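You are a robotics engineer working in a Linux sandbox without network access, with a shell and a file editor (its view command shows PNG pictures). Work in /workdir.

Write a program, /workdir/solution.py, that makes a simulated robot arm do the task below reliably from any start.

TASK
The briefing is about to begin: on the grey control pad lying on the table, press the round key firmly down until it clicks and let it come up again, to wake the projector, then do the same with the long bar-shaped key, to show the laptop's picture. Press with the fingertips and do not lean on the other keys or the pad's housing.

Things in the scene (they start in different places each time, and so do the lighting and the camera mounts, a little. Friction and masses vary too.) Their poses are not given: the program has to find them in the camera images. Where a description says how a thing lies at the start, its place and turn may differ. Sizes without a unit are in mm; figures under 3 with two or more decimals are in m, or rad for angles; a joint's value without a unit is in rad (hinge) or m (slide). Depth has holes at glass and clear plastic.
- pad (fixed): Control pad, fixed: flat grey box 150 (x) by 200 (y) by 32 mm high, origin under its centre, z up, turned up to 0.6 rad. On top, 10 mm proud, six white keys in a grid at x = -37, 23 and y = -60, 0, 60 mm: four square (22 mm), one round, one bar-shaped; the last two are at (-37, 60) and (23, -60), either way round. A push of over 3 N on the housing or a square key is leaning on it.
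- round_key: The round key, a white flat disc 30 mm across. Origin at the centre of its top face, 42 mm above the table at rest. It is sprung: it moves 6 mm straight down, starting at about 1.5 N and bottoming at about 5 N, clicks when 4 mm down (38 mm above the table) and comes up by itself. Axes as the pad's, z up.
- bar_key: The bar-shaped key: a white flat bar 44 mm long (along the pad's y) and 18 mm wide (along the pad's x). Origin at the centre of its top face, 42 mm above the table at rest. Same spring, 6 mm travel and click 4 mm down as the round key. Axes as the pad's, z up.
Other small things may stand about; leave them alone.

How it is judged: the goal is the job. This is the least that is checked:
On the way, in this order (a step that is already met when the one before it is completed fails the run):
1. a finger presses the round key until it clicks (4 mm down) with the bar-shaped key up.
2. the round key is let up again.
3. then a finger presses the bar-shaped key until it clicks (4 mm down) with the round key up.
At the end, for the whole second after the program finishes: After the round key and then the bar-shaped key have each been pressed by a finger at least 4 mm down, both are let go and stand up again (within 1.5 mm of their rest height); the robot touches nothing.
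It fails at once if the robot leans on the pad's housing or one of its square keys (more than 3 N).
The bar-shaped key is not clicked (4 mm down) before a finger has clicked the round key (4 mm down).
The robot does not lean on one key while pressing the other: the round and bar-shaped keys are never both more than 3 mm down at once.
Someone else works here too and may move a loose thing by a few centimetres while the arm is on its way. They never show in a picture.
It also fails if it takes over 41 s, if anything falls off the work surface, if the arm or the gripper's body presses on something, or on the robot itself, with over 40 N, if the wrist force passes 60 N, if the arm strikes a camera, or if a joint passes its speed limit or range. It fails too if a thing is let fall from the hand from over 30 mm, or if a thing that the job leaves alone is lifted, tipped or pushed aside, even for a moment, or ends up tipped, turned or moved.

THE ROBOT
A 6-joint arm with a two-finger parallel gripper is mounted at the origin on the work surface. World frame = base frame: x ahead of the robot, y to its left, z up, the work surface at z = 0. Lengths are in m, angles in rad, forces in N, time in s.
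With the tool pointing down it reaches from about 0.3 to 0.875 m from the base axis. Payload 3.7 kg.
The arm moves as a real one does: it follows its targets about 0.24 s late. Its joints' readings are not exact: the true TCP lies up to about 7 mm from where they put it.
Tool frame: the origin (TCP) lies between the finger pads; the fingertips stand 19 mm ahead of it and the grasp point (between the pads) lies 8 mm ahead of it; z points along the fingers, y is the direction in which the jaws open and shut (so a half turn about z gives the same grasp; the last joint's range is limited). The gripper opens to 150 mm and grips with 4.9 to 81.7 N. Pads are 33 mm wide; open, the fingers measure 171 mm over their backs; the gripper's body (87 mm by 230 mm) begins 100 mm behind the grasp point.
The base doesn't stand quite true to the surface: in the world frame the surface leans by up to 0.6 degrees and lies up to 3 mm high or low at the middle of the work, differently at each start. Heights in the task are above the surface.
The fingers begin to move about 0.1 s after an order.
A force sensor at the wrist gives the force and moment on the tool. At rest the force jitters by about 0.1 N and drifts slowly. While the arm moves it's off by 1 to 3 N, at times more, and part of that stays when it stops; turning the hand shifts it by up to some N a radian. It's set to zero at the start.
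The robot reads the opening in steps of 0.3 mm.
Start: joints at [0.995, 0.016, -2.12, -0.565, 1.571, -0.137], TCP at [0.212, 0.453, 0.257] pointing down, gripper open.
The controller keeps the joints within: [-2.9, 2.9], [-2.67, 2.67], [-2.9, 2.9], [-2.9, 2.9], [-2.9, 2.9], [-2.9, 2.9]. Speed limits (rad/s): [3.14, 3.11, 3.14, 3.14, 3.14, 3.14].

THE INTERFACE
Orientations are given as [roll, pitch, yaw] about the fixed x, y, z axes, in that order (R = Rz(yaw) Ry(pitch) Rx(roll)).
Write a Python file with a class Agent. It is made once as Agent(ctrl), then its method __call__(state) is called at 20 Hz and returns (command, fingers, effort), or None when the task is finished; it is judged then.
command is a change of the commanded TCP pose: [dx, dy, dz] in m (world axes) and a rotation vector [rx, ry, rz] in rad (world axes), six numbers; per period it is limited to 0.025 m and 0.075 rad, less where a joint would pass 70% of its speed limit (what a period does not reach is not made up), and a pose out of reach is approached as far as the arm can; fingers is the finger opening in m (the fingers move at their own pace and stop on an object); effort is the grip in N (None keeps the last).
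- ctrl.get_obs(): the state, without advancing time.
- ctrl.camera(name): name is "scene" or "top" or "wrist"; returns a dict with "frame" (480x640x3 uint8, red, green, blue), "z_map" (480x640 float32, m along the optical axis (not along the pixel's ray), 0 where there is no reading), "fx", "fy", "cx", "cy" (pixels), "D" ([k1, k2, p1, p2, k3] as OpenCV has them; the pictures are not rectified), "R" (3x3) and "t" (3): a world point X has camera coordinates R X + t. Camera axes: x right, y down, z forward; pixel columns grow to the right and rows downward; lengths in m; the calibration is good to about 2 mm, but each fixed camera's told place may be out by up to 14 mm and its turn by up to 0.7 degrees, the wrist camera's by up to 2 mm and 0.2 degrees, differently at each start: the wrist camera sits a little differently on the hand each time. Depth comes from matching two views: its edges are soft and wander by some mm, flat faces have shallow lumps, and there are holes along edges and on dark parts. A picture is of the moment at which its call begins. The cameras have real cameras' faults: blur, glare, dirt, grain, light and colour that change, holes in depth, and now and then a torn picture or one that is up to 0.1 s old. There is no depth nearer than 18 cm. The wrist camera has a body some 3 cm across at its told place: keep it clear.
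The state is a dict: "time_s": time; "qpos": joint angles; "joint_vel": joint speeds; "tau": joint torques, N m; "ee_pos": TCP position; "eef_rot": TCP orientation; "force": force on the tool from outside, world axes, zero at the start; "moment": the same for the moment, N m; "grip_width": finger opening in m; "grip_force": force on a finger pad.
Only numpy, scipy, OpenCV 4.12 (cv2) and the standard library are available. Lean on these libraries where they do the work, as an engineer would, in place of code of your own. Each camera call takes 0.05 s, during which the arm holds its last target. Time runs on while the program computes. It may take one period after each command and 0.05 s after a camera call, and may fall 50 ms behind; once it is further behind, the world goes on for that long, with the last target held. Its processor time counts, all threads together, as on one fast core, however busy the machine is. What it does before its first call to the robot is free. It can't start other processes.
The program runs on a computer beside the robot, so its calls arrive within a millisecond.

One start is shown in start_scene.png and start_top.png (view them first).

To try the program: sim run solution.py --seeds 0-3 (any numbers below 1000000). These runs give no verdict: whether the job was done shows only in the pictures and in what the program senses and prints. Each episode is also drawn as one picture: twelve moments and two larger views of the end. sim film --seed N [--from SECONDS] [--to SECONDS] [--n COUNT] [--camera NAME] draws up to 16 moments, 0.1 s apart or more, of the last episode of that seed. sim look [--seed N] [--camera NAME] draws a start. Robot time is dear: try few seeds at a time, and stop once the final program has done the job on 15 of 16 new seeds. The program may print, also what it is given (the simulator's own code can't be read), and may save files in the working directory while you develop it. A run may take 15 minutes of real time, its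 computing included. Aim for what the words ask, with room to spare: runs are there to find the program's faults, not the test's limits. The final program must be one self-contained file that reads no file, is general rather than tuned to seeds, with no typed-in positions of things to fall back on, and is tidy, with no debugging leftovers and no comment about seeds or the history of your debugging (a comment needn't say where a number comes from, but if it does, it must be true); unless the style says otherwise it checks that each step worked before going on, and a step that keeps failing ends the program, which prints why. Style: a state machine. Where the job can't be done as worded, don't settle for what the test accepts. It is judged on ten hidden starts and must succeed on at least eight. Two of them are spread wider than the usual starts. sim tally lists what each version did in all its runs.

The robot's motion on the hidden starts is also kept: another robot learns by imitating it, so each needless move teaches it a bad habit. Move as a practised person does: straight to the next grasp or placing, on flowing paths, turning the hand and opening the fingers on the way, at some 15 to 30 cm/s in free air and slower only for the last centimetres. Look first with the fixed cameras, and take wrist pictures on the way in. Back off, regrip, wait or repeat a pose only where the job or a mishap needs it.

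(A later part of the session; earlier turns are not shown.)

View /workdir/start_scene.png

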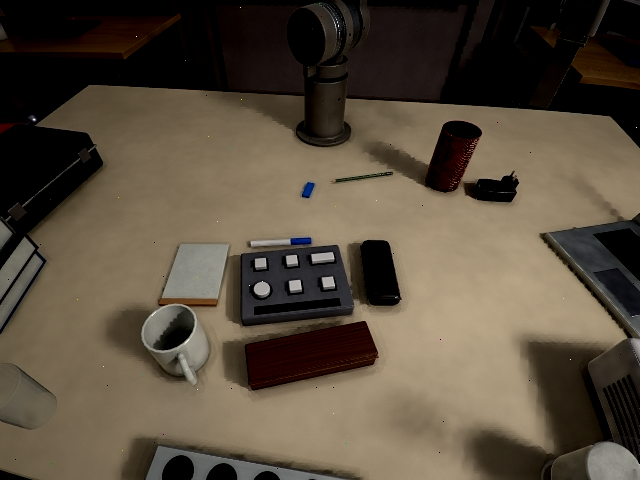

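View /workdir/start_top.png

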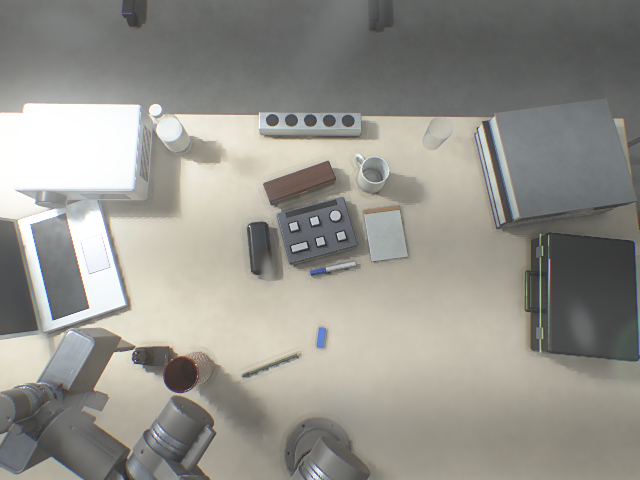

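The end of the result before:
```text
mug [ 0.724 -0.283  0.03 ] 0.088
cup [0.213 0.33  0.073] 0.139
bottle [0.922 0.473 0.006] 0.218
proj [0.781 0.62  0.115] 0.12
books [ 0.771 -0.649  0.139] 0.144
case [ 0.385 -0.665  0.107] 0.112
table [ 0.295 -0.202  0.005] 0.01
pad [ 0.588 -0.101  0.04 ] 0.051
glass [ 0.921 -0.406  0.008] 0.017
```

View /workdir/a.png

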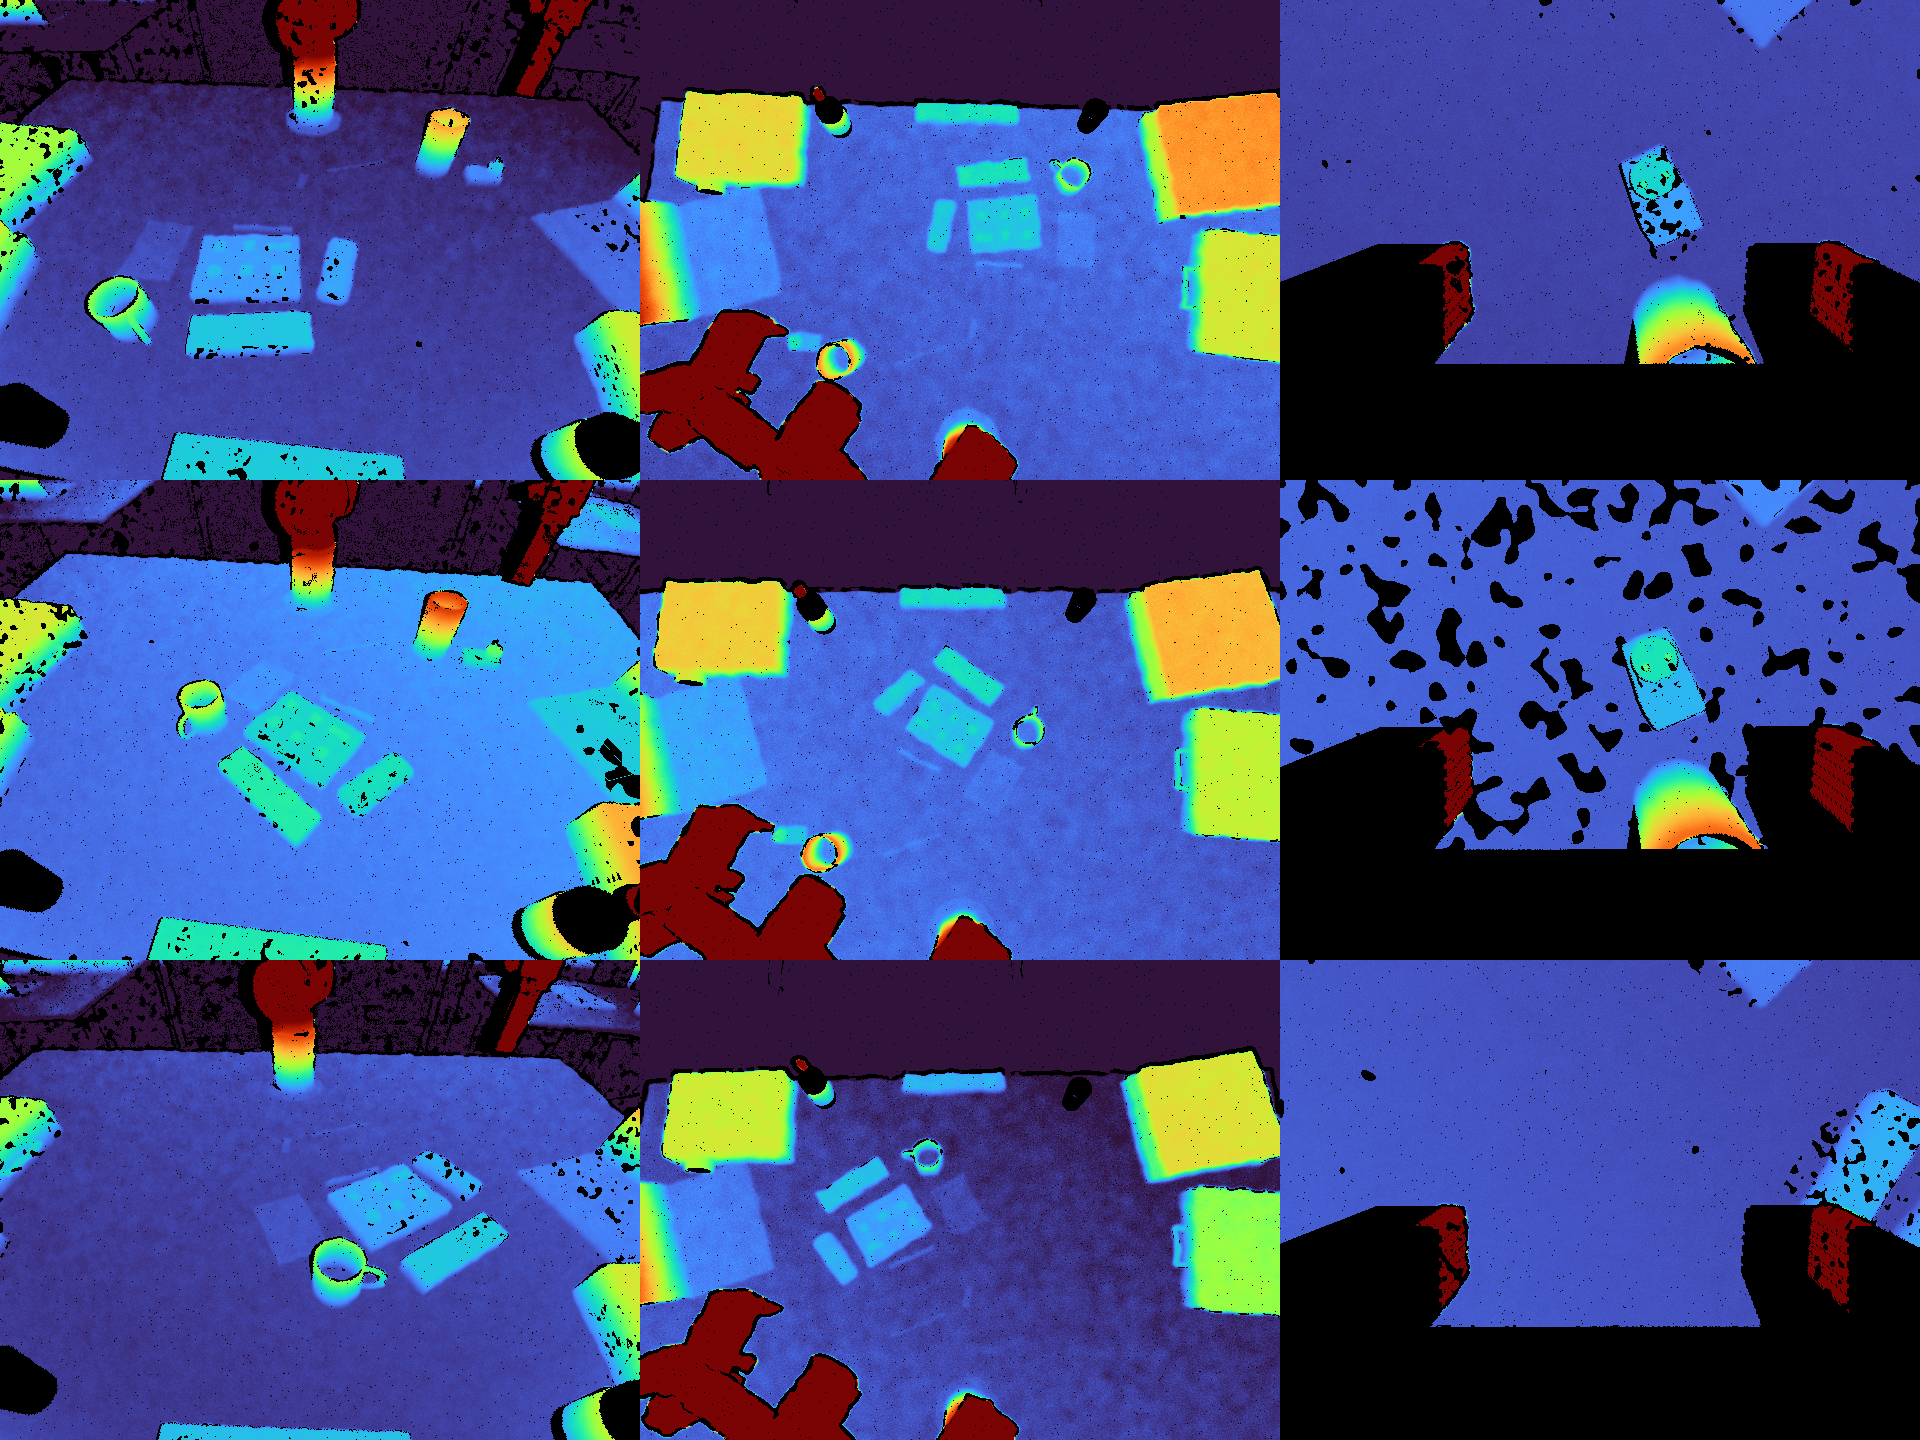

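```bash
cd /workdir; cat > solution.py <<'E'
"""Press the control pad's round key, then its bar key, with the shut fingertips."""
from dataclasses import dataclass

import cv2
import numpy as np
from scipy.spatial.transform import Rotation

cv2.setNumThreads(1)

# The key grid, in a frame at its middle. A half turn swaps the two special keys,
# so this one layout covers the pad either way round.
PITCH = 0.060
KEY_XY = {"round": (-0.030, 0.060), "bar": (0.030, -0.060)}
SQUARE_XY = [(-0.030, 0.0), (-0.030, -0.060), (0.030, 0.0), (0.030, 0.060)]
ALL_XY = np.array(list(KEY_XY.values()) + SQUARE_XY)
KEY_HEIGHT = 0.042
KEY_PROUD = 0.010
KEY_TRAVEL = 0.006
FACE_HALF = (0.050, 0.090)

TIP = 0.019
PERIOD = 0.05
UP = np.array([0.0, 0.0, 1.0])

MM_PER_PX = 0.002


def turn(yaw):
    c, s = np.cos(yaw), np.sin(yaw)
    return np.array([[c, -s], [s, c]])


@dataclass
class Pad:
    """Pose of the key grid: its middle at the height of the key tops, and its turn."""
    centre: np.ndarray
    yaw: float
    score: float = 0.0

    def to_world(self, xy):
        xy = np.asarray(xy) @ turn(self.yaw).T + self.centre[:2]
        return np.concatenate([xy, np.full(xy.shape[:-1] + (1,), self.centre[2])], axis=-1)

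    def key(self, name):
        return self.to_world(KEY_XY[name])


def lattice(half, step):
    """Points of a centred rectangle as an image: x along the columns, y along the rows."""
    nx, ny = np.round(np.array(half) / step).astype(int)
    return np.dstack(np.meshgrid(np.arange(-nx, nx + 1), np.arange(-ny, ny + 1))) * step


def key_distance(xy):
    """Signed distance from points of the grid frame to the nearest key's outline."""
    def box(centre, half):
        return (np.abs(xy - centre) - half).max(axis=-1)
    return np.min([np.linalg.norm(xy - KEY_XY["round"], axis=-1) - 0.015,
                   box(KEY_XY["bar"], (0.009, 0.022))]
                  + [box(c, (0.011, 0.011)) for c in SQUARE_XY], axis=0)


FACE = lattice(FACE_HALF, MM_PER_PX)
TEMPLATE = np.clip(0.5 - key_distance(FACE) / (2 * MM_PER_PX), 0, 1).astype(np.float32)
HOUSING_XY = FACE[key_distance(FACE) > 0.008][::3]


class View:
    """One camera picture, sampled at world points."""

    def __init__(self, shot, clear=None):
        self.grey = cv2.cvtColor(shot["frame"], cv2.COLOR_RGB2GRAY).astype(np.float32)
        self.depth = shot["z_map"]
        self.clear = np.ones(self.grey.shape, np.uint8) if clear is None else clear
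        self.R, self.t, self.D = shot["R"], shot["t"], np.asarray(shot["D"], float)
        self.K = np.array([[shot["fx"], 0, shot["cx"]], [0, shot["fy"], shot["cy"]], [0, 0, 1]])
        self.origin = -self.R.T @ self.t

    def plan(self, pad, half, step):
        """Picture of the key-top plane in the pad's frame, and a mask of what is seen of it."""
        nx, ny = np.round(np.array(half) / step).astype(int)
        axes = np.vstack([turn(pad.yaw) * step, np.zeros(2)])
        corner = pad.centre - axes @ (nx, ny)
        to_camera = np.column_stack([self.R @ axes, self.R @ corner + self.t])
        maps = cv2.initUndistortRectifyMap(self.K, self.D, np.linalg.inv(to_camera), np.eye(3),
                                           (2 * nx + 1, 2 * ny + 1), cv2.CV_32FC1)
        return (cv2.remap(self.grey, *maps, cv2.INTER_LINEAR, borderMode=cv2.BORDER_REPLICATE),
                cv2.remap(self.clear, *maps, cv2.INTER_NEAREST))

    def heights(self, points):
        """Heights of the surfaces seen towards the points, leaving out those without depth."""
        pixels = cv2.projectPoints(points, cv2.Rodrigues(self.R)[0], self.t, self.K, self.D)[0]
        pixels = pixels.astype(np.float32)
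        depth = cv2.remap(self.depth * self.clear, pixels, None, cv2.INTER_NEAREST).ravel()
        along = depth / (points @ self.R[2] + self.t[2])
        return (self.origin[2] + along * (points[:, 2] - self.origin[2]))[depth > 0]


def fit_pad(view, guess, reach):
    """Match the keys to the picture within `reach` of a guess; None if they aren't seen."""
    housing = view.heights(guess.to_world(HOUSING_XY) - KEY_PROUD * UP)
    if len(housing) < 0.15 * len(HOUSING_XY):
        return None
    pad = Pad(np.append(guess.centre[:2], np.median(housing) + KEY_PROUD), guess.yaw)
    image, seen = view.plan(pad, np.add(FACE_HALF, reach), MM_PER_PX)
    if seen.mean() < 0.3:
        return None
    image = np.where(seen, image, np.median(image[seen > 0])).astype(np.float32)
    column, row = cv2.minMaxLoc(cv2.matchTemplate(image, TEMPLATE, cv2.TM_CCOEFF))[3]
    warp = np.float32([[1, 0, column], [0, 1, row]])
    try:
        score, warp = cv2.findTransformECC(TEMPLATE, image, warp, cv2.MOTION_EUCLIDEAN,
                                           (cv2.TERM_CRITERIA_COUNT | cv2.TERM_CRITERIA_EPS, 20, 1e-4), seen, 3)
    except cv2.error:
        return None
    middle = warp @ np.append((np.array(TEMPLATE.shape[::-1]) - 1) / 2, 1)
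    shift = (middle - (np.array(image.shape[::-1]) - 1) / 2) * MM_PER_PX
    return Pad(pad.to_world(shift), pad.yaw + np.arctan2(warp[1, 0], warp[0, 0]), score)


def search_pad(view):
    """Look for the key grid anywhere in the arm's reach; returns fits, the best first."""
    step, half = 0.003, (0.39, 0.60)
    area = Pad(np.array([0.54, 0.0, 0.0]), 0.0)
    table = view.heights(area.to_world(lattice((0.3, 0.3), 0.02).reshape(-1, 2)))
    if len(table) == 0:
        return []
    area.centre[2] = np.median(table) + KEY_HEIGHT
    image = np.log(view.plan(area, half, step)[0] + 20)
    image = cv2.GaussianBlur(image, (0, 0), 1.2)
    bright = cv2.morphologyEx(image, cv2.MORPH_TOPHAT, np.ones((15, 15), np.uint8))
    bright = cv2.GaussianBlur(bright, (0, 0), 2.5)
    nearby = cv2.dilate(bright, np.ones((3, 3), np.uint8))
    spots = np.argwhere(bright == cv2.dilate(bright, np.ones((9, 9), np.uint8)))
    spots = spots[np.argsort(-bright[tuple(spots.T)])[:200], ::-1]

    # Any two bright spots one pitch apart may be the middle pair of keys.
    gaps = np.linalg.norm(spots[:, None] - spots, axis=-1) * step
    guesses = []
    for a, b in spots[np.argwhere(np.triu(np.abs(gaps - PITCH) < 0.008))]:
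        yaw = np.arctan2(*(b - a)[::-1])
        keys = np.round((a + b) / 2 + ALL_XY @ turn(yaw).T / step).astype(int)
        if (keys >= 0).all() and (keys < bright.shape[::-1]).all():
            weakest = np.sort(nearby[keys[:, 1], keys[:, 0]])[:2].mean()
            guesses.append((weakest, area.to_world((a + b) / 2 * step - half), yaw))
    guesses.sort(key=lambda guess: -guess[0])
    fits = [fit_pad(view, Pad(centre, yaw + flip), 0.008)
            for _, centre, yaw in guesses[:4] for flip in (0, np.pi)]
    return sorted(filter(None, fits), key=lambda fit: -fit.score)
E
cat > t.py <<'E'
import pickle,time,glob
from solution import *
for f in sorted(glob.glob('data/s*.pkl')):
    d=pickle.load(open(f,'rb'))
    for n in('top','scene'):
        t=time.process_time();r=search_pad(View(d[n]));t=time.process_time()-t
        print(f,n,'%.3f'%t,[(p.centre.round(3).tolist(),round(float(p.yaw),2),round(p.score,2)) for p in r[:3]])
E
python3 t.py
```

```text
data/s0.pkl top 0.111 [([0.579, -0.099, 0.049], 3.24, 0.88), ([0.579, -0.099, 0.049], 0.1, 0.73), ([0.612, -0.126, 0.049], 4.81, 0.66)]
data/s0.pkl scene 0.103 [([0.579, -0.088, 0.035], 3.24, 0.91), ([0.579, -0.088, 0.035], 0.1, 0.78), ([0.572, -0.029, 0.034], 3.24, 0.58)]
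data/s1.pkl top 0.101 [([0.531, -0.004, 0.051], 2.65, 0.9), ([0.531, -0.004, 0.051], 5.79, 0.75), ([0.544, -0.045, 0.05], 4.23, 0.66)]
data/s1.pkl scene 0.108 [([0.516, 0.002, 0.034], 2.66, 0.93), ([0.516, 0.002, 0.034], 5.8, 0.81), ([0.529, -0.038, 0.034], 1.1, 0.49)]
data/s2.pkl top 0.094 [([0.54, 0.035, 0.048], 2.55, 0.84), ([0.54, 0.035, 0.048], 5.7, 0.7), ([0.55, -0.008, 0.047], 4.13, 0.53)]
data/s2.pkl scene 0.092 [([0.529, 0.032, 0.058], 2.56, 0.92), ([0.529, 0.032, 0.058], 5.7, 0.8), ([0.563, 0.082, 0.058], 2.54, 0.6)]
data/s3.pkl top 0.103 [([0.479, 0.223, 0.036], -2.6, 0.86), ([0.48, 0.223, 0.036], 0.53, 0.73), ([0.449, 0.274, 0.035], 0.54, 0.59)]
data/s3.pkl scene 0.105 [([0.497, 0.202, 0.038], 3.68, 0.94), ([0.497, 0.202, 0.038], 0.55, 0.81), ([0.538, 0.191, 0.037], 2.1, 0.61)]
data/s4.pkl top 0.092 [([0.531, 0.159, 0.04], 6.02, 0.87), ([0.531, 0.159, 0.04], 2.88, 0.73), ([0.567, 0.18, 0.041], 4.45, 0.55)]
data/s4.pkl scene 0.095 [([0.533, 0.157, 0.042], 6.03, 0.94), ([0.533, 0.157, 0.042], 2.89, 0.8), ([0.547, 0.213, 0.042], 2.88, 0.58)]
data/s5.pkl top 0.096 [([0.569, -0.024, 0.036], 2.63, 0.93), ([0.569, -0.024, 0.036], 5.77, 0.77), ([0.583, -0.065, 0.035], 4.21, 0.66)]
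data/s5.pkl scene 0.096 [([0.574, -0.024, 0.053], 2.64, 0.93), ([0.574, -0.024, 0.053], 5.79, 0.81), ([0.603, 0.028, 0.052], 2.63, 0.59)]
```

```bash
cd /workdir; cp solution.py vision.py; cat > exp.py <<'E'

import pickle
class Agent:
    def __init__(s,c):
        s.c=c; s.g=s.run(); s.log=[]; s.shots=[]
    def __call__(s,st):
        s.st=st
        try: r=next(s.g)
        except StopIteration:
            pickle.dump((s.log,s.shots,s.pad.centre,s.pad.yaw),open('data/e%d.pkl'%int(abs(s.pad.centre[1])*1e4),'wb')); return None
        s.log.append((st,s.p.copy(),s.ph)); return r
    def go(s,p,yaw):
        d=p-s.p; n=np.linalg.norm(d); d=d*min(1,.025/max(n,1e-9)); dy=np.clip(yaw-s.yaw,-.07,.07)
        s.p=s.p+d; s.yaw+=dy
        return np.r_[d,0,0,dy],0.0,20.
    def run(s):
        s.ph='a';s.p=s.st['ee_pos'].copy(); s.yaw=s.st['eef_rot'][2]
        s.pad=pad=search_pad(View(s.c.camera('scene')))[0]
        yield s.go(s.p,s.yaw)
        yaw=(pad.yaw+np.pi/2)%np.pi-np.pi/2
        p0=s.p.copy();y0=s.yaw;g=pad.key('round');g[2]=.042+TIP+.03;p1=np.r_[g[:2],p0[2]]
        t0=s.st['time_s'];k=0
        while s.st['time_s']<t0+4.2:
            u=min(1,(s.st['time_s']-t0)/3.4);u=u*u*(3-2*u);k+=1
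            if u>.4 and k%2==0: s.shots.append((s.c.camera('wrist'),s.st))
            w=min(1,u/.7)
            yield s.go((1-u)**2*p0+2*u*(1-u)*p1+u*u*g,y0+(yaw-y0)*w*w*(3-2*w))
        clear=np.ones((480,640),'u1');clear[230:]=0
        fs=[fit_pad(View(sh,clear),pad,.03) for sh,_ in s.shots[-12:]]
        fs=[f for f in fs if f and f.score>.7]
        print(pad,fs)
        if not fs: return
        pad=fs[-1]
        for name,v,F in(('round',.008,7),('bar',.016,6)):
            s.ph='m'
            g=pad.key(name)+UP*(TIP+.02);p0=s.p.copy()
            for i in range(20):
                u=(i+1)/20;u=u*u*(3-2*u); yield s.go(p0+(g-p0)*u,yaw)
            s.ph='p';b=s.st['force'][2]
            print(name,g-UP*.02)
            while s.p[2]>g[2]-.032:
                if s.p[2]>g[2]-.015:b=s.st['force'][2]
                if s.st['force'][2]-b>F:break
                yield s.go(s.p-UP*v*.05,yaw)
            s.ph='h'
            for i in range(10): yield s.go(s.p,yaw)
            s.ph='r'
            while s.p[2]<g[2]: yield s.go(s.p+UP*.001,yaw)
E
cat vision.py exp.py > e.py; sim run e.py --seeds 3-4; ls data pics
```

```text
seed 3: stopped at 14.36 s: the force at the wrist passed 60 N (14.36 s)
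  peaks (forces smoothed over 0.04 s; joint_speed as a share of its limit): {'wrist_N': 60.19, 'joint_speed': 0.3}
  printed:
    Pad(centre=array([ 0.57903258, -0.08761533,  0.03455401]), yaw=np.float64(3.242252513410749), score=0.9108364863423036) [Pad(centre=array([ 0.57826507, -0.08490806,  0.03906788]), yaw=np.float64(3.251299748772981), score=0.8365373482146694), Pad(centre=array([ 0.57811017, -0.08502979,  0.03921537]), yaw=np.float64(3.2521683747118733), score=0.8637186176473082), Pad(centre=array([ 0.57706918, -0.08495177,  0.03942478]), yaw=np.float64(3.2478958755901477), score=0.887129484868442), Pad(centre=array([ 0.57640897, -0.08506834,  0.03943892]), yaw=np.float64(3.2466673987156174), score=0.8773385130402328)]
    round [ 0.6125364  -0.14159098  0.05843892]
    bar [ 0.54028154 -0.0285457   0.05843892]
seed 4: stopped at 13.47 s: the force at the wrist passed 60 N (13.47 s)
  peaks (forces smoothed over 0.04 s; joint_speed as a share of its limit): {'wrist_N': 60.11, 'joint_speed': 0.28}
  printed:
    Pad(centre=array([ 0.57392168, -0.02438468,  0.05251313]), yaw=np.float64(2.640782926768628), score=0.9339320295521057) [Pad(centre=array([ 0.57851903, -0.02023366,  0.04068111]), yaw=np.float64(2.6487100893413693), score=0.8909311734444291), Pad(centre=array([ 0.57874609, -0.02050925,  0.04072366]), yaw=np.float64(2.650801328547862), score=0.8497712395978291), Pad(centre=array([ 0.57850918, -0.02039903,  0.04070704]), yaw=np.float64(2.6533024968361527), score=0.8675702374080279), Pad(centre=array([ 0.57768644, -0.02007169,  0.04075487]), yaw=np.float64(2.652290708922413), score=0.8927426779578198), Pad(centre=array([ 0.57718353, -0.01956798,  0.04082349]), yaw=np.float64(2.6431523324703843), score=0.8591955653241211)]
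    round [ 0.57485003 -0.08660942  0.05982349]
    bar [0.57951702 0.04747346 0.05982349]
seed 3 drawn, picture: /workdir/pics/film_8_3.png
seed 4 drawn, picture: /workdir/pics/film_8_4.png
2 run
data:
s0.pkl
s1.pkl
s2.pkl
s3.pkl
s4.pkl
s5.pkl

pics:
film_8_3.png
film_8_4.png
```

View /workdir/pics/film_8_3.png

```bash
cd /workdir; sed -i "s/(('round',.008,7),('bar',.016,6))/(('round',.004,6),('bar',.007,5))/; s/s.ph='p';b=/s.ph='p';s.p0=0;b=/; s/yield s.go(s.p-UP\*v\*.05,yaw)/yield s.go(s.p-UP*(v if s.p[2]<g[2]-.015 else .02)*.05,yaw)/" exp.py; cat vision.py exp.py > e.py; sim run e.py --seeds 3-3 | cut -c1-300; cat > l.py <<'E'
import pickle,glob,numpy as np,sys
log,shots,_,_=pickle.load(open(sys.argv[1],'rb'))
for i,(st,p,ph) in enumerate(log):
    if (ph in 'am' and i%4==0) or (ph not in 'am' and p[2]<.068): print(ph,'%.2f'%st['time_s'],(p*1e3).round(1),(st['ee_pos']*1e3).round(2),st['force'].round(2),round(st['grip_width'],3))
E
python3 l.py data/e*.pkl
```

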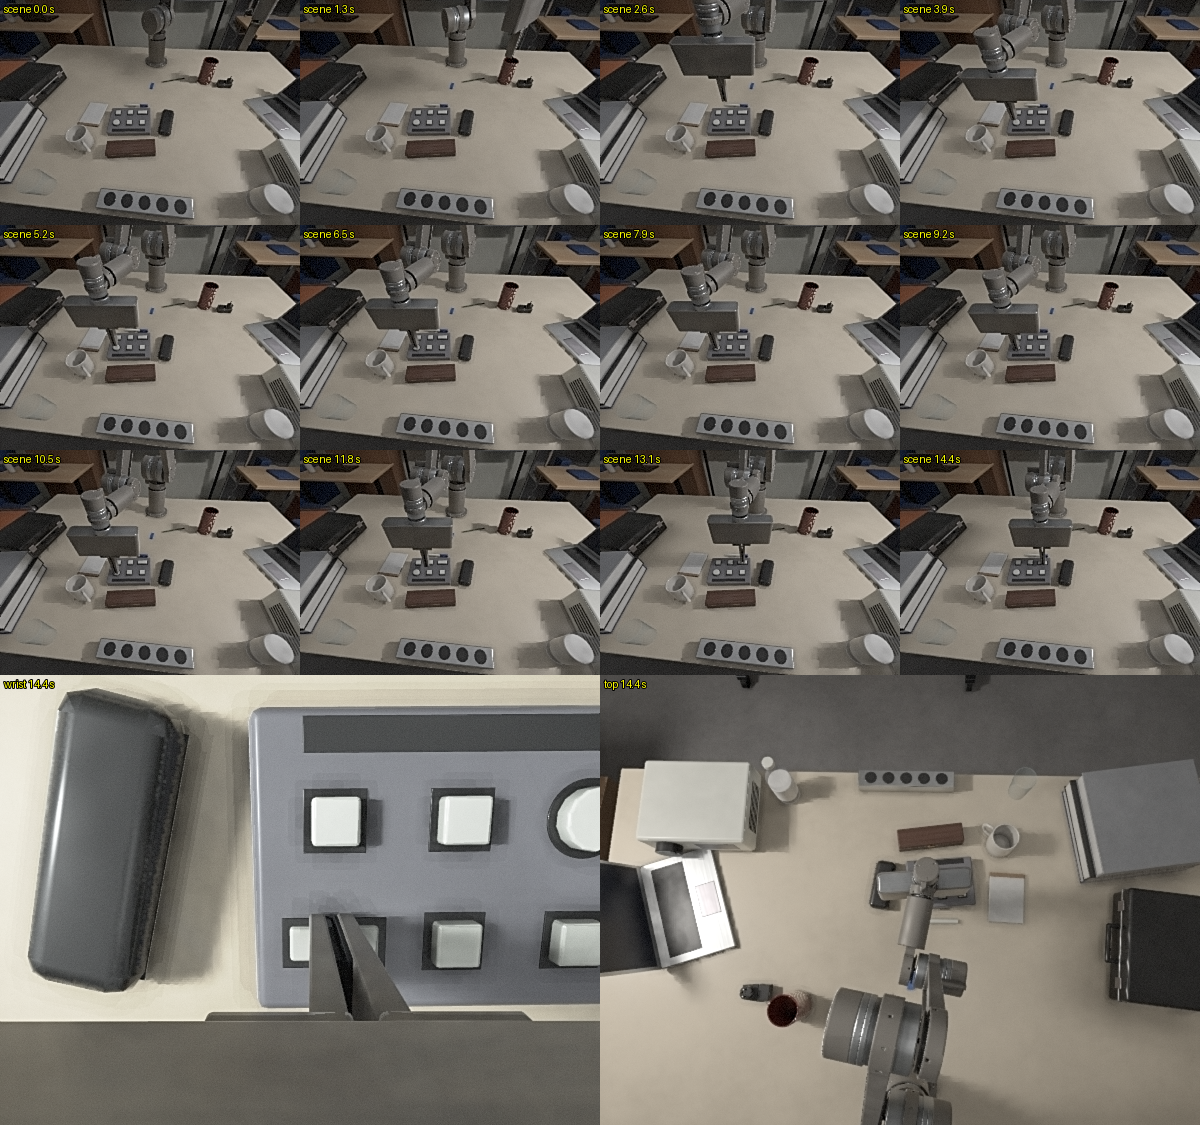

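```text
seed 3: ran (18.85 s)
  peaks (forces smoothed over 0.04 s; joint_speed as a share of its limit): {'wrist_N': 35.36, 'joint_speed': 0.3}
  printed:
    Pad(centre=array([ 0.57903258, -0.08761533,  0.03455401]), yaw=np.float64(3.242252513410749), score=0.9108364863423036) [Pad(centre=array([ 0.57826507, -0.08490806,  0.03906788]), yaw=np.float64(3.251299748772981), score=0.8365373482146694), Pad(centre=array([ 0.57811017, -0.08502979,  0.0392153
    round [ 0.6125364  -0.14159098  0.05843892]
    bar [ 0.54028154 -0.0285457   0.05843892]
seed 3 drawn, picture: /workdir/pics/film_9_3.png
1 run
a 0.00 [212.3 452.5 257.2] [212.31 452.5  257.17] [0. 0. 0.] 0.15
a 0.25 [216.9 445.8 257.2] [212.32 452.51 257.19] [-0.01 -0.03 -0.1 ] 0.139
a 0.45 [235.8 417.7 257. ] [215.37 448.68 257.38] [-0.63  0.28 -0.38] 0.105
a 0.65 [266.7 371.8 256.4] [229.53 427.69 257.25] [0.09 0.93 0.44] 0.069
a 0.85 [306.3 313.1 254.6] [256.41 390.   257.46] [-0.03  4.08 -1.03] 0.034
a 1.05 [351.1 246.7 251.1] [292.96 337.69 256.44] [-0.55  1.37 -2.53] 0.003
a 1.25 [397.9 177.4 245.4] [335.32 275.29 253.25] [-0.58 -0.61  1.35] 0.001
a 1.45 [443.6 109.6 237.1] [381.1  208.39 249.45] [ 2.83 -0.91  1.17] 0.001
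a 1.65 [485.9  46.9 225.9] [425.94 140.64 241.74] [-1.76 -0.26  1.34] 0.001
a 1.95 [539.1 -31.9 203.9] [481.58  55.52 228.14] [ 0.99 -2.93  0.07] 0.001
a 2.25 [577.2 -88.4 177.2] [533.55 -21.84 207.86] [ 1.6  -0.32  0.92] 0.001
a 2.55 [ 600.3 -122.6  148.3] [573.37 -82.75 180.49] [-1.   -1.39  0.39] 0.001
a 2.85 [ 611.2 -138.8  121.3] [ 597.31 -119.42  151.65] [ 1.25 -1.07 -0.2 ] 0.001
a 3.15 [ 614.6 -143.8  100.7] [ 609.67 -136.97  124.15] [-0.53 -0.15 -0.46] 0.001
a 3.45 [ 614.9 -144.3   91.2] [ 614.33 -142.83  103.22] [-0.71 -0.36 -0.42] 0.001
a 3.75 [ 614.9 -144.3   91. ] [ 615.07 -144.     93.29] [-0.19 -0.21 -0.21] 0.001
a 4.05 [ 614.9 -144.3   91. ] [ 615.14 -144.17   91.8 ] [-0.1  -0.42  0.03] 0.001
m 4.35 [ 614.8 -144.2   90.6] [ 615.03 -144.18   91.43] [-0.19 -0.41 -0.25] 0.001
m 4.55 [ 614.4 -143.7   88.3] [ 615.01 -144.17   91.17] [-0.04 -0.22  0.05] 0.001
m 4.75 [ 613.7 -142.9   84.7] [ 614.62 -144.03   89.48] [ 0.13 -0.36  0.01] 0.001
m 4.95 [ 613.  -142.2   81.2] [ 613.9  -143.77   86.36] [-0.64 -0.34 -0.17] 0.001
m 5.15 [ 612.6 -141.7   78.8] [ 613.28 -142.72   82.85] [ 0.27 -0.44 -0.14] 0.001
p 5.80 [ 612.5 -141.6   67.4] [ 612.63 -141.48   73.32] [ 0.07 -0.47 -0.38] 0.001
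p 5.85 [ 612.5 -141.6   66.4] [ 612.63 -141.48   72.35] [ 0.02 -0.43 -0.17] 0.001
p 5.90 [ 612.5 -141.6   65.4] [ 612.62 -141.46   71.36] [-0.64 -0.11 -0.15] 0.001
p 5.95 [ 612.5 -141.6   64.4] [ 612.62 -141.47   70.37] [ 0.18 -0.37 -0.05] 0.001
p 6.00 [ 612.5 -141.6   63.4] [ 612.61 -141.46   69.38] [-0.59 -0.5  -0.4 ] 0.001
p 6.05 [ 612.5 -141.6   63.2] [ 612.63 -141.47   68.4 ] [-0.24 -0.71  0.23] 0.001
p 6.10 [ 612.5 -141.6   63. ] [ 612.63 -141.47   67.41] [ 0.15 -0.68 -0.07] 0.001
p 6.15 [ 612.5 -141.6   62.8] [ 612.61 -141.47   66.42] [-0.19 -0.58 -0.42] 0.001
p 6.20 [ 612.5 -141.6   62.6] [ 612.56 -141.45   65.52] [-0.11 -0.8   0.01] 0.001
p 6.25 [ 612.5 -141.6   62.4] [ 612.53 -141.43   64.79] [-0.35 -0.29  0.03] 0.001
p 6.30 [ 612.5 -141.6   62.2] [ 612.53 -141.43   64.26] [-0.12 -0.47 -0.01] 0.001
p 6.35 [ 612.5 -141.6   62. ] [ 612.57 -141.44   63.88] [ 0.05  0.   -0.39] 0.001
p 6.40 [ 612.5 -141.6   61.8] [ 612.6  -141.46   63.58] [ 0.32 -0.18 -0.34] 0.001
p 6.45 [ 612.5 -141.6   61.6] [ 612.64 -141.46   63.34] [ 0.03 -0.55 -0.  ] 0.001
p 6.50 [ 612.5 -141.6   61.4] [ 612.66 -141.47   63.12] [-0.03 -0.33 -0.03] 0.001
p 6.55 [ 612.5 -141.6   61.2] [ 612.66 -141.48   62.88] [-0.03 -0.41 -0.26] 0.001
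p 6.60 [ 612.5 -141.6   61. ] [ 612.67 -141.48   62.66] [ 0.02 -0.35  0.38] 0.001
p 6.65 [ 612.5 -141.6   60.8] [ 612.66 -141.48   62.43] [ 0.15 -0.16 -0.14] 0.001
p 6.70 [ 612.5 -141.6   60.6] [ 612.65 -141.47   62.2 ] [-0.09 -0.2   0.09] 0.001
p 6.75 [ 612.5 -141.6   60.4] [ 612.65 -141.48   61.98] [ 0.26 -0.08  0.06] 0.001
p 6.80 [ 612.5 -141.6   60.2] [ 612.64 -141.48   61.77] [ 0.08 -0.61 -0.09] 0.001
p 6.85 [ 612.5 -141.6   60. ] [ 612.65 -141.47   61.56] [-0.1  -0.37 -0.25] 0.001
p 6.90 [ 612.5 -141.6   59.8] [ 612.64 -141.47   61.34] [ 0.08 -0.51 -0.32] 0.001
p 6.95 [ 612.5 -141.6   59.6] [ 612.63 -141.47   61.13] [-0.08 -0.2  -0.26] 0.001
p 7.00 [ 612.5 -141.6   59.4] [ 612.63 -141.46   60.91] [ 0.25 -0.51 -0.11] 0.001
p 7.05 [ 612.5 -141.6   59.2] [ 612.63 -141.47   60.71] [ 0.14 -0.33  0.05] 0.001
p 7.10 [ 612.5 -141.6   59. ] [ 612.63 -141.46   60.51] [ 0.11 -0.27 -0.07] 0.001
p 7.15 [ 612.5 -141.6   58.8] [ 612.62 -141.46   60.31] [ 0.3  -0.43 -0.41] 0.001
p 7.20 [ 612.5 -141.6   58.6] [ 612.62 -141.47   60.11] [-0.05 -0.48 -0.16] 0.001
p 7.25 [ 612.5 -141.6   58.4] [ 612.64 -141.46   59.91] [ 0.28 -0.48 -0.23] 0.001
p 7.30 [ 612.5 -141.6   58.2] [ 612.63 -141.46   59.71] [ 0.09 -0.49 -0.24] 0.001
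p 7.35 [ 612.5 -141.6   58. ] [ 612.63 -141.47   59.51] [-0.2  -0.5  -0.18] 0.001
p 7.40 [ 612.5 -141.6   57.8] [ 612.62 -141.46   59.3 ] [-0.05 -0.52 -0.38] 0.001
p 7.45 [ 612.5 -141.6   57.6] [ 612.62 -141.46   59.11] [ 0.01 -0.36 -0.02] 0.001
p 7.50 [ 612.5 -141.6   57.4] [ 612.62 -141.47   58.89] [ 0.26 -0.53 -0.13] 0.001
p 7.55 [ 612.5 -141.6   57.2] [ 612.63 -141.46   58.7 ] [ 0.11 -0.52 -0.43] 0.001
p 7.60 [ 612.5 -141.6   57. ] [ 612.63 -141.47   58.51] [-0.11 -0.6   0.  ] 0.001
p 7.65 [ 612.5 -141.6   56.8] [ 612.63 -141.47   58.31] [-0.05 -0.7  -0.09] 0.001
p 7.70 [ 612.5 -141.6   56.6] [ 612.62 -141.46   58.1 ] [-0.04 -0.67 -0.19] 0.001
p 7.75 [ 612.5 -141.6   56.4] [ 612.62 -141.46   57.9 ] [ 0.01 -0.51 -0.16] 0.001
p 7.80 [ 612.5 -141.6   56.2] [ 612.62 -141.46   57.7 ] [-0.11 -0.97 -0.14] 0.001
p 7.85 [ 612.5 -141.6   56. ] [ 612.62 -141.46   57.5 ] [ 0.02 -0.77 -0.11] 0.001
p 7.90 [ 612.5 -141.6   55.8] [ 612.62 -141.47   57.31] [-0.25 -0.54  0.19] 0.001
p 7.95 [ 612.5 -141.6   55.6] [ 612.62 -141.46   57.1 ] [-0.19 -0.45 -0.01] 0.001
p 8.00 [ 612.5 -141.6   55.4] [ 612.62 -141.46   56.9 ] [-0.05 -0.47 -0.05] 0.001
p 8.05 [ 612.5 -141.6   55.2] [ 612.64 -141.47   56.72] [-0.5  -0.41  1.22] 0.001
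p 8.10 [ 612.5 -141.6   55. ] [ 612.65 -141.47   56.57] [-0.81 -0.17  1.21] 0.001
p 8.15 [ 612.5 -141.6   54.8] [ 612.66 -141.47   56.4 ] [-0.99 -0.22  1.4 ] 0.001
p 8.20 [ 612.5 -141.6   54.6] [ 612.65 -141.47   56.21] [-1.16 -0.19  1.35] 0.001
p 8.25 [ 612.5 -141.6   54.4] [ 612.66 -141.48   56.02] [-1.21  0.12  1.42] 0.001
p 8.30 [ 612.5 -141.6   54.2] [ 612.66 -141.48   55.82] [-1.35  0.1   1.96] 0.001
p 8.35 [ 612.5 -141.6   54. ] [ 612.66 -141.47   55.6 ] [-0.99 -0.04  1.79] 0.001
p 8.40 [ 612.5 -141.6   53.8] [ 612.66 -141.47   55.4 ] [-1.35 -0.22  2.05] 0.001
p 8.45 [ 612.5 -141.6   53.6] [ 612.67 -141.47   55.19] [-1.29  0.05  1.98] 0.001
p 8.50 [ 612.5 -141.6   53.4] [ 612.67 -141.46   54.99] [-1.41  0.02  2.15] 0.001
p 8.55 [ 612.5 -141.6   53.2] [ 612.67 -141.47   54.79] [-1.32 -0.    2.09] 0.001
p 8.60 [ 612.5 -141.6   53. ] [ 612.67 -141.47   54.59] [-1.4   0.27  2.4 ] 0.001
p 8.65 [ 612.5 -141.6   52.8] [ 612.67 -141.46   54.38] [-1.48  0.39  2.62] 0.001
p 8.70 [ 612.5 -141.6   52.6] [ 612.67 -141.47   54.19] [-1.62  0.34  2.47] 0.001
p 8.75 [ 612.5 -141.6   52.4] [ 612.67 -141.48   53.98] [-1.57  0.39  2.54] 0.001
p 8.80 [ 612.5 -141.6   52.2] [ 612.67 -141.47   53.79] [-1.75  0.54  2.8 ] 0.001
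p 8.85 [ 612.5 -141.6   52. ] [ 612.68 -141.47   53.59] [-1.77  0.35  2.91] 0.001
p 8.90 [ 612.5 -141.6   51.8] [ 612.68 -141.46   53.39] [-1.64  0.35  2.8 ] 0.001
p 8.95 [ 612.5 -141.6   51.6] [ 612.69 -141.47   53.2 ] [-1.85  0.48  3.24] 0.001
p 9.00 [ 612.5 -141.6   51.4] [ 612.68 -141.47   52.99] [-1.46  0.4   3.14] 0.001
p 9.05 [ 612.5 -141.6   51.2] [ 612.68 -141.46   52.79] [-1.9   0.64  3.14] 0.001
p 9.10 [ 612.5 -141.6   51. ] [ 612.7  -141.46   52.61] [-1.76  0.22  3.42] 0.001
p 9.15 [ 612.5 -141.6   50.8] [ 612.7  -141.46   52.4 ] [-1.95 -0.03  3.61] 0.001
p 9.20 [ 612.5 -141.6   50.6] [ 612.69 -141.46   52.2 ] [-2.09  0.05  3.55] 0.001
p 9.25 [ 612.5 -141.6   50.4] [ 612.7  -141.46   52.  ] [-2.41  0.23  3.94] 0.001
p 9.30 [ 612.5 -141.6   50.2] [ 612.7  -141.46   51.8 ] [-2.37  0.1   4.25] 0.001
p 9.35 [ 612.5 -141.6   50. ] [ 612.7  -141.46   51.61] [-2.52  0.26  4.15] 0.001
p 9.40 [ 612.5 -141.6   49.8] [ 612.7  -141.45   51.4 ] [-2.47  0.16  4.33] 0.001
p 9.45 [ 612.5 -141.6   49.6] [ 612.7  -141.46   51.2 ] [-2.43 -0.04  4.53] 0.001
p 9.50 [ 612.5 -141.6   49.4] [ 612.71 -141.45   51.01] [-2.27  0.    4.69] 0.001
p 9.55 [ 612.5 -141.6   49.2] [ 612.71 -141.45   50.82] [-2.55  0.19  4.74] 0.001
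h 9.60 [ 612.5 -141.6   49.2] [ 612.72 -141.46   50.64] [-4.61  0.86  7.81] 0.001
h 9.65 [ 612.5 -141.6   49.2] [ 612.74 -141.46   50.58] [-7.02  1.68 10.85] 0.001
h 9.70 [ 612.5 -141.6   49.2] [ 612.74 -141.47   50.56] [-8.3   2.04 12.24] 0.001
h 9.75 [ 612.5 -141.6   49.2] [ 612.74 -141.46   50.53] [-8.79  2.46 13.75] 0.001
h 9.80 [ 612.5 -141.6   49.2] [ 612.75 -141.47   50.52] [-9.77  2.63 14.58] 0.001
h 9.85 [ 612.5 -141.6   49.2] [ 612.75 -141.47   50.5 ] [-10.15   2.89  15.23] 0.001
h 9.90 [ 612.5 -141.6   49.2] [ 612.76 -141.47   50.51] [-10.54   2.91  15.67] 0.001
h 9.95 [ 612.5 -141.6   49.2] [ 612.75 -141.47   50.49] [-10.72   2.88  15.84] 0.001
h 10.00 [ 612.5 -141.6   49.2] [ 612.75 -141.47   50.49] [-10.97   2.99  15.85] 0.001
h 10.05 [ 612.5 -141.6   49.2] [ 612.75 -141.47   50.49] [-11.02   3.06  15.98] 0.001
r 10.10 [ 612.5 -141.6   50.2] [ 612.76 -141.47   50.49] [-10.76   3.15  16.13] 0.001
r 10.15 [ 612.5 -141.6   51.2] [ 612.76 -141.47   50.49] [-11.     3.07  16.12] 0.001
r 10.20 [ 612.5 -141.6   52.2] [ 612.76 -141.47   50.49] [-11.15   2.96  16.28] 0.001
r 10.25 [ 612.5 -141.6   53.2] [ 612.76 -141.47   50.49] [-11.17   3.13  16.03] 0.001
r 10.30 [ 612.5 -141.6   54.2] [ 612.76 -141.48   50.5 ] [-10.87   2.86  15.59] 0.001
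r 10.35 [ 612.5 -141.6   55.2] [ 612.71 -141.44   50.62] [-4.44  0.88  8.64] 0.001
r 10.40 [ 612.5 -141.6   56.2] [ 612.65 -141.44   50.91] [ 0.35 -0.46  4.27] 0.001
r 10.45 [ 612.5 -141.6   57.2] [ 612.65 -141.44   51.45] [ 0.35 -0.82  3.83] 0.001
r 10.50 [ 612.5 -141.6   58.2] [ 612.64 -141.44   52.19] [ 0.71 -0.97  4.17] 0.001
r 10.55 [ 612.5 -141.6   59.2] [ 612.62 -141.44   53.13] [ 1.38 -0.95  3.36] 0.001
r 10.60 [ 612.5 -141.6   60.2] [ 612.61 -141.43   54.18] [ 1.68 -1.46  2.5 ] 0.001
r 10.65 [ 612.5 -141.6   61.2] [ 612.58 -141.43   55.26] [ 1.13 -1.43  1.27] 0.001
r 10.70 [ 612.5 -141.6   62.2] [ 612.47 -141.38   56.28] [ 1.6  -1.16  1.22] 0.001
r 10.75 [ 612.5 -141.6   63.2] [ 612.15 -141.26   57.09] [ 0.17 -0.09 -0.89] 0.001
r 10.80 [ 612.5 -141.6   64.2] [ 611.81 -141.15   57.82] [-0.3  -0.22 -0.46] 0.001
r 10.85 [ 612.5 -141.6   65.2] [ 611.73 -141.11   58.78] [ 0.41 -0.16 -0.71] 0.001
r 10.90 [ 612.5 -141.6   66.2] [ 611.81 -141.15   59.9 ] [-0.25 -0.81 -0.53] 0.001
r 10.95 [ 612.5 -141.6   67.2] [ 611.99 -141.21   61.11] [ 0.12 -0.21 -0.39] 0.001
m 11.75 [ 605.  -129.8   79.2] [ 612.63 -141.38   77.82] [ 0.07 -0.59 -0.91] 0.001
m 11.95 [ 587.1 -101.8   79. ] [ 607.88 -133.98   79.18] [ 1.22 -0.06 -0.7 ] 0.001
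m 12.15 [565.7 -68.3  78.7] [ 593.69 -111.59   79.02] [ 0.21 -1.06  0.4 ] 0.001
m 12.35 [547.8 -40.3  78.5] [574.41 -80.97  78.88] [ 0.51 -0.1  -0.16] 0.001
m 12.55 [540.3 -28.5  78.4] [555.52 -51.59  78.69] [ 0.   -0.81  0.16] 0.001
p 13.10 [540.3 -28.5  67.4] [541.03 -29.17  73.87] [-0.08 -0.59 -0.25] 0.001
p 13.15 [540.3 -28.5  66.4] [540.82 -29.    72.7 ] [ 0.45 -0.57 -0.33] 0.001
p 13.20 [540.3 -28.5  65.4] [540.68 -28.87  71.58] [-0.21 -0.32 -0.22] 0.001
p 13.25 [540.3 -28.5  64.4] [540.59 -28.78  70.51] [-0.23 -0.74 -0.28] 0.001
p 13.30 [540.3 -28.5  63.4] [540.53 -28.7   69.47] [-0.47 -1.01 -0.25] 0.001
p 13.35 [540.3 -28.5  63.1] [540.5  -28.62  68.47] [ 0.01 -0.86  0.68] 0.001
p 13.40 [540.3 -28.5  62.7] [540.46 -28.57  67.45] [-0.15 -0.71  0.19] 0.001
p 13.45 [540.3 -28.5  62.4] [540.44 -28.53  66.45] [ 0.28 -0.52 -0.11] 0.001
p 13.50 [540.3 -28.5  62. ] [540.37 -28.49  65.52] [ 0.45  0.08 -0.43] 0.001
p 13.55 [540.3 -28.5  61.7] [540.33 -28.47  64.74] [-0.25 -0.63 -0.63] 0.001
p 13.60 [540.3 -28.5  61.3] [540.32 -28.45  64.12] [ 0.01 -0.61 -0.94] 0.001
p 13.65 [540.3 -28.5  61. ] [540.34 -28.44  63.61] [ 0.52 -0.35 -0.45] 0.001
p 13.70 [540.3 -28.5  60.6] [540.37 -28.44  63.2 ] [-0.04 -0.42 -0.19] 0.001
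p 13.75 [540.3 -28.5  60.3] [540.4  -28.43  62.8 ] [-0.01 -0.78  0.26] 0.001
p 13.80 [540.3 -28.5  59.9] [540.41 -28.43  62.43] [-0.27 -0.72  0.09] 0.001
p 13.85 [540.3 -28.5  59.6] [540.42 -28.42  62.05] [-0.06 -0.85 -0.15] 0.001
p 13.90 [540.3 -28.5  59.2] [540.42 -28.42  61.68] [ 0.   -0.55 -0.24] 0.001
p 13.95 [540.3 -28.5  58.9] [540.42 -28.42  61.32] [-0.05 -0.33 -0.07] 0.001
p 14.00 [540.3 -28.5  58.5] [540.4  -28.43  60.93] [-0.31 -0.25  0.11] 0.001
p 14.05 [540.3 -28.5  58.2] [540.39 -28.42  60.57] [-0.35 -0.22  0.14] 0.001
p 14.10 [540.3 -28.5  57.8] [540.39 -28.42  60.2 ] [-0.38 -0.23 -0.08] 0.001
p 14.15 [540.3 -28.5  57.5] [540.38 -28.42  59.84] [-0.28 -0.51 -0.05] 0.001
p 14.20 [540.3 -28.5  57.1] [540.38 -28.42  59.48] [-0.11 -0.27 -0.52] 0.001
p 14.25 [540.3 -28.5  56.8] [540.37 -28.42  59.12] [-0.06 -0.29 -0.29] 0.001
p 14.30 [540.3 -28.5  56.4] [540.38 -28.42  58.77] [ 0.23 -0.29 -0.12] 0.001
p 14.35 [540.3 -28.5  56.1] [540.38 -28.41  58.42] [ 0.33 -0.63 -0.25] 0.001
p 14.40 [540.3 -28.5  55.7] [540.36 -28.42  58.05] [ 0.1  -0.58 -0.2 ] 0.001
p 14.45 [540.3 -28.5  55.4] [540.37 -28.42  57.71] [-0.01 -0.27 -0.29] 0.001
p 14.50 [540.3 -28.5  55. ] [540.38 -28.41  57.36] [ 0.09 -0.31 -0.24] 0.001
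p 14.55 [540.3 -28.5  54.7] [540.37 -28.41  57.  ] [-0.02 -0.49 -0.16] 0.001
p 14.60 [540.3 -28.5  54.3] [540.38 -28.41  56.66] [-0.49 -0.58  0.76] 0.001
p 14.65 [540.3 -28.5  54. ] [540.39 -28.42  56.35] [-0.9  -0.57  1.39] 0.001
p 14.70 [540.3 -28.5  53.6] [540.39 -28.41  56.03] [-1.3  -0.14  1.58] 0.001
p 14.75 [540.3 -28.5  53.3] [540.39 -28.42  55.69] [-1.23  0.29  1.69] 0.001
p 14.80 [540.3 -28.5  52.9] [540.4  -28.41  55.35] [-1.31 -0.33  1.91] 0.001
p 14.85 [540.3 -28.5  52.6] [540.4  -28.42  55.  ] [-1.79 -0.39  2.26] 0.001
p 14.90 [540.3 -28.5  52.2] [540.41 -28.41  54.65] [-1.77 -0.29  2.17] 0.001
p 14.95 [540.3 -28.5  51.9] [540.41 -28.42  54.3 ] [-1.6   0.12  2.5 ] 0.001
p 15.00 [540.3 -28.5  51.5] [540.41 -28.41  53.95] [-1.79  0.13  2.59] 0.001
p 15.05 [540.3 -28.5  51.2] [540.41 -28.41  53.59] [-2.08 -0.38  2.8 ] 0.001
p 15.10 [540.3 -28.5  50.8] [540.42 -28.41  53.24] [-1.98 -0.02  3.49] 0.001
p 15.15 [540.3 -28.5  50.5] [540.42 -28.41  52.9 ] [-1.78  0.35  3.69] 0.001
p 15.20 [540.3 -28.5  50.1] [540.43 -28.42  52.55] [-1.95  0.14  3.63] 0.001
p 15.25 [540.3 -28.5  49.8] [540.42 -28.41  52.2 ] [-2.38  0.31  3.78] 0.001
p 15.30 [540.3 -28.5  49.4] [540.43 -28.41  51.85] [-2.3   0.01  4.07] 0.001
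p 15.35 [540.3 -28.5  49.1] [540.43 -28.41  51.5 ] [-2.25  0.52  3.99] 0.001
p 15.40 [540.3 -28.5  48.7] [540.42 -28.42  51.14] [-2.33  0.68  4.14] 0.001
p 15.45 [540.3 -28.5  48.4] [540.43 -28.41  50.79] [-2.73  0.49  4.72] 0.001
h 15.50 [540.3 -28.5  48.4] [540.47 -28.42  50.51] [-6.33  1.19 11.22] 0.001
h 15.55 [540.3 -28.5  48.4] [540.51 -28.41  50.41] [-10.86   1.33  17.49] 0.001
h 15.60 [540.3 -28.5  48.4] [540.51 -28.4   50.35] [-13.09   1.74  20.59] 0.001
h 15.65 [540.3 -28.5  48.4] [540.52 -28.4   50.3 ] [-14.82   1.85  23.89] 0.001
h 15.70 [540.3 -28.5  48.4] [540.53 -28.41  50.26] [-16.35   1.88  25.94] 0.001
h 15.75 [540.3 -28.5  48.4] [540.53 -28.41  50.24] [-17.34   1.96  27.11] 0.001
h 15.80 [540.3 -28.5  48.4] [540.53 -28.4   50.23] [-18.01   2.04  27.93] 0.001
h 15.85 [540.3 -28.5  48.4] [540.54 -28.4   50.22] [-18.48   2.21  28.58] 0.001
h 15.90 [540.3 -28.5  48.4] [540.54 -28.4   50.22] [-18.93   2.22  28.85] 0.001
h 15.95 [540.3 -28.5  48.4] [540.54 -28.4   50.21] [-18.91   2.22  29.18] 0.001
r 16.00 [540.3 -28.5  49.4] [540.55 -28.4   50.21] [-18.91   2.14  29.3 ] 0.001
r 16.05 [540.3 -28.5  50.4] [540.54 -28.41  50.2 ] [-18.97   2.16  29.33] 0.001
r 16.10 [540.3 -28.5  51.4] [540.54 -28.4   50.2 ] [-18.83   2.32  29.33] 0.001
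r 16.15 [540.3 -28.5  52.4] [540.53 -28.4   50.2 ] [-18.85   2.29  29.41] 0.001
r 16.20 [540.3 -28.5  53.4] [540.52 -28.4   50.25] [-17.45   1.96  26.71] 0.001
r 16.25 [540.3 -28.5  54.4] [540.45 -28.38  50.43] [-7.84  0.34 16.86] 0.001
r 16.30 [540.3 -28.5  55.4] [540.37 -28.37  50.66] [ 0.28 -0.97  4.86] 0.001
r 16.35 [540.3 -28.5  56.4] [540.39 -28.38  51.04] [ 0.33 -0.93  4.06] 0.001
r 16.40 [540.3 -28.5  57.4] [540.39 -28.38  51.67] [-0.02 -1.32  3.99] 0.001
r 16.45 [540.3 -28.5  58.4] [540.38 -28.38  52.49] [ 1.29 -1.05  3.41] 0.001
r 16.50 [540.3 -28.5  59.4] [540.37 -28.39  53.47] [ 1.22 -1.46  2.9 ] 0.001
r 16.55 [540.3 -28.5  60.4] [540.36 -28.38  54.53] [ 1.87 -1.53  2.16] 0.001
r 16.60 [540.3 -28.5  61.4] [540.34 -28.39  55.62] [ 1.35 -0.98  1.67] 0.001
r 16.65 [540.3 -28.5  62.4] [540.22 -28.35  56.6 ] [ 1.05 -0.91  1.42] 0.001
r 16.70 [540.3 -28.5  63.4] [539.78 -28.23  57.33] [-0.09 -0.9   0.29] 0.001
r 16.75 [540.3 -28.5  64.4] [539.51 -28.15  58.16] [ 0.3  -0.74 -0.56] 0.001
r 16.80 [540.3 -28.5  65.4] [539.51 -28.15  59.2 ] [ 0.31 -0.16 -0.88] 0.001
r 16.85 [540.3 -28.5  66.4] [539.68 -28.16  60.36] [ 0.31 -0.24 -0.73] 0.001
r 16.90 [540.3 -28.5  67.4] [539.87 -28.19  61.54] [-0.05  0.02 -0.59] 0.001
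```

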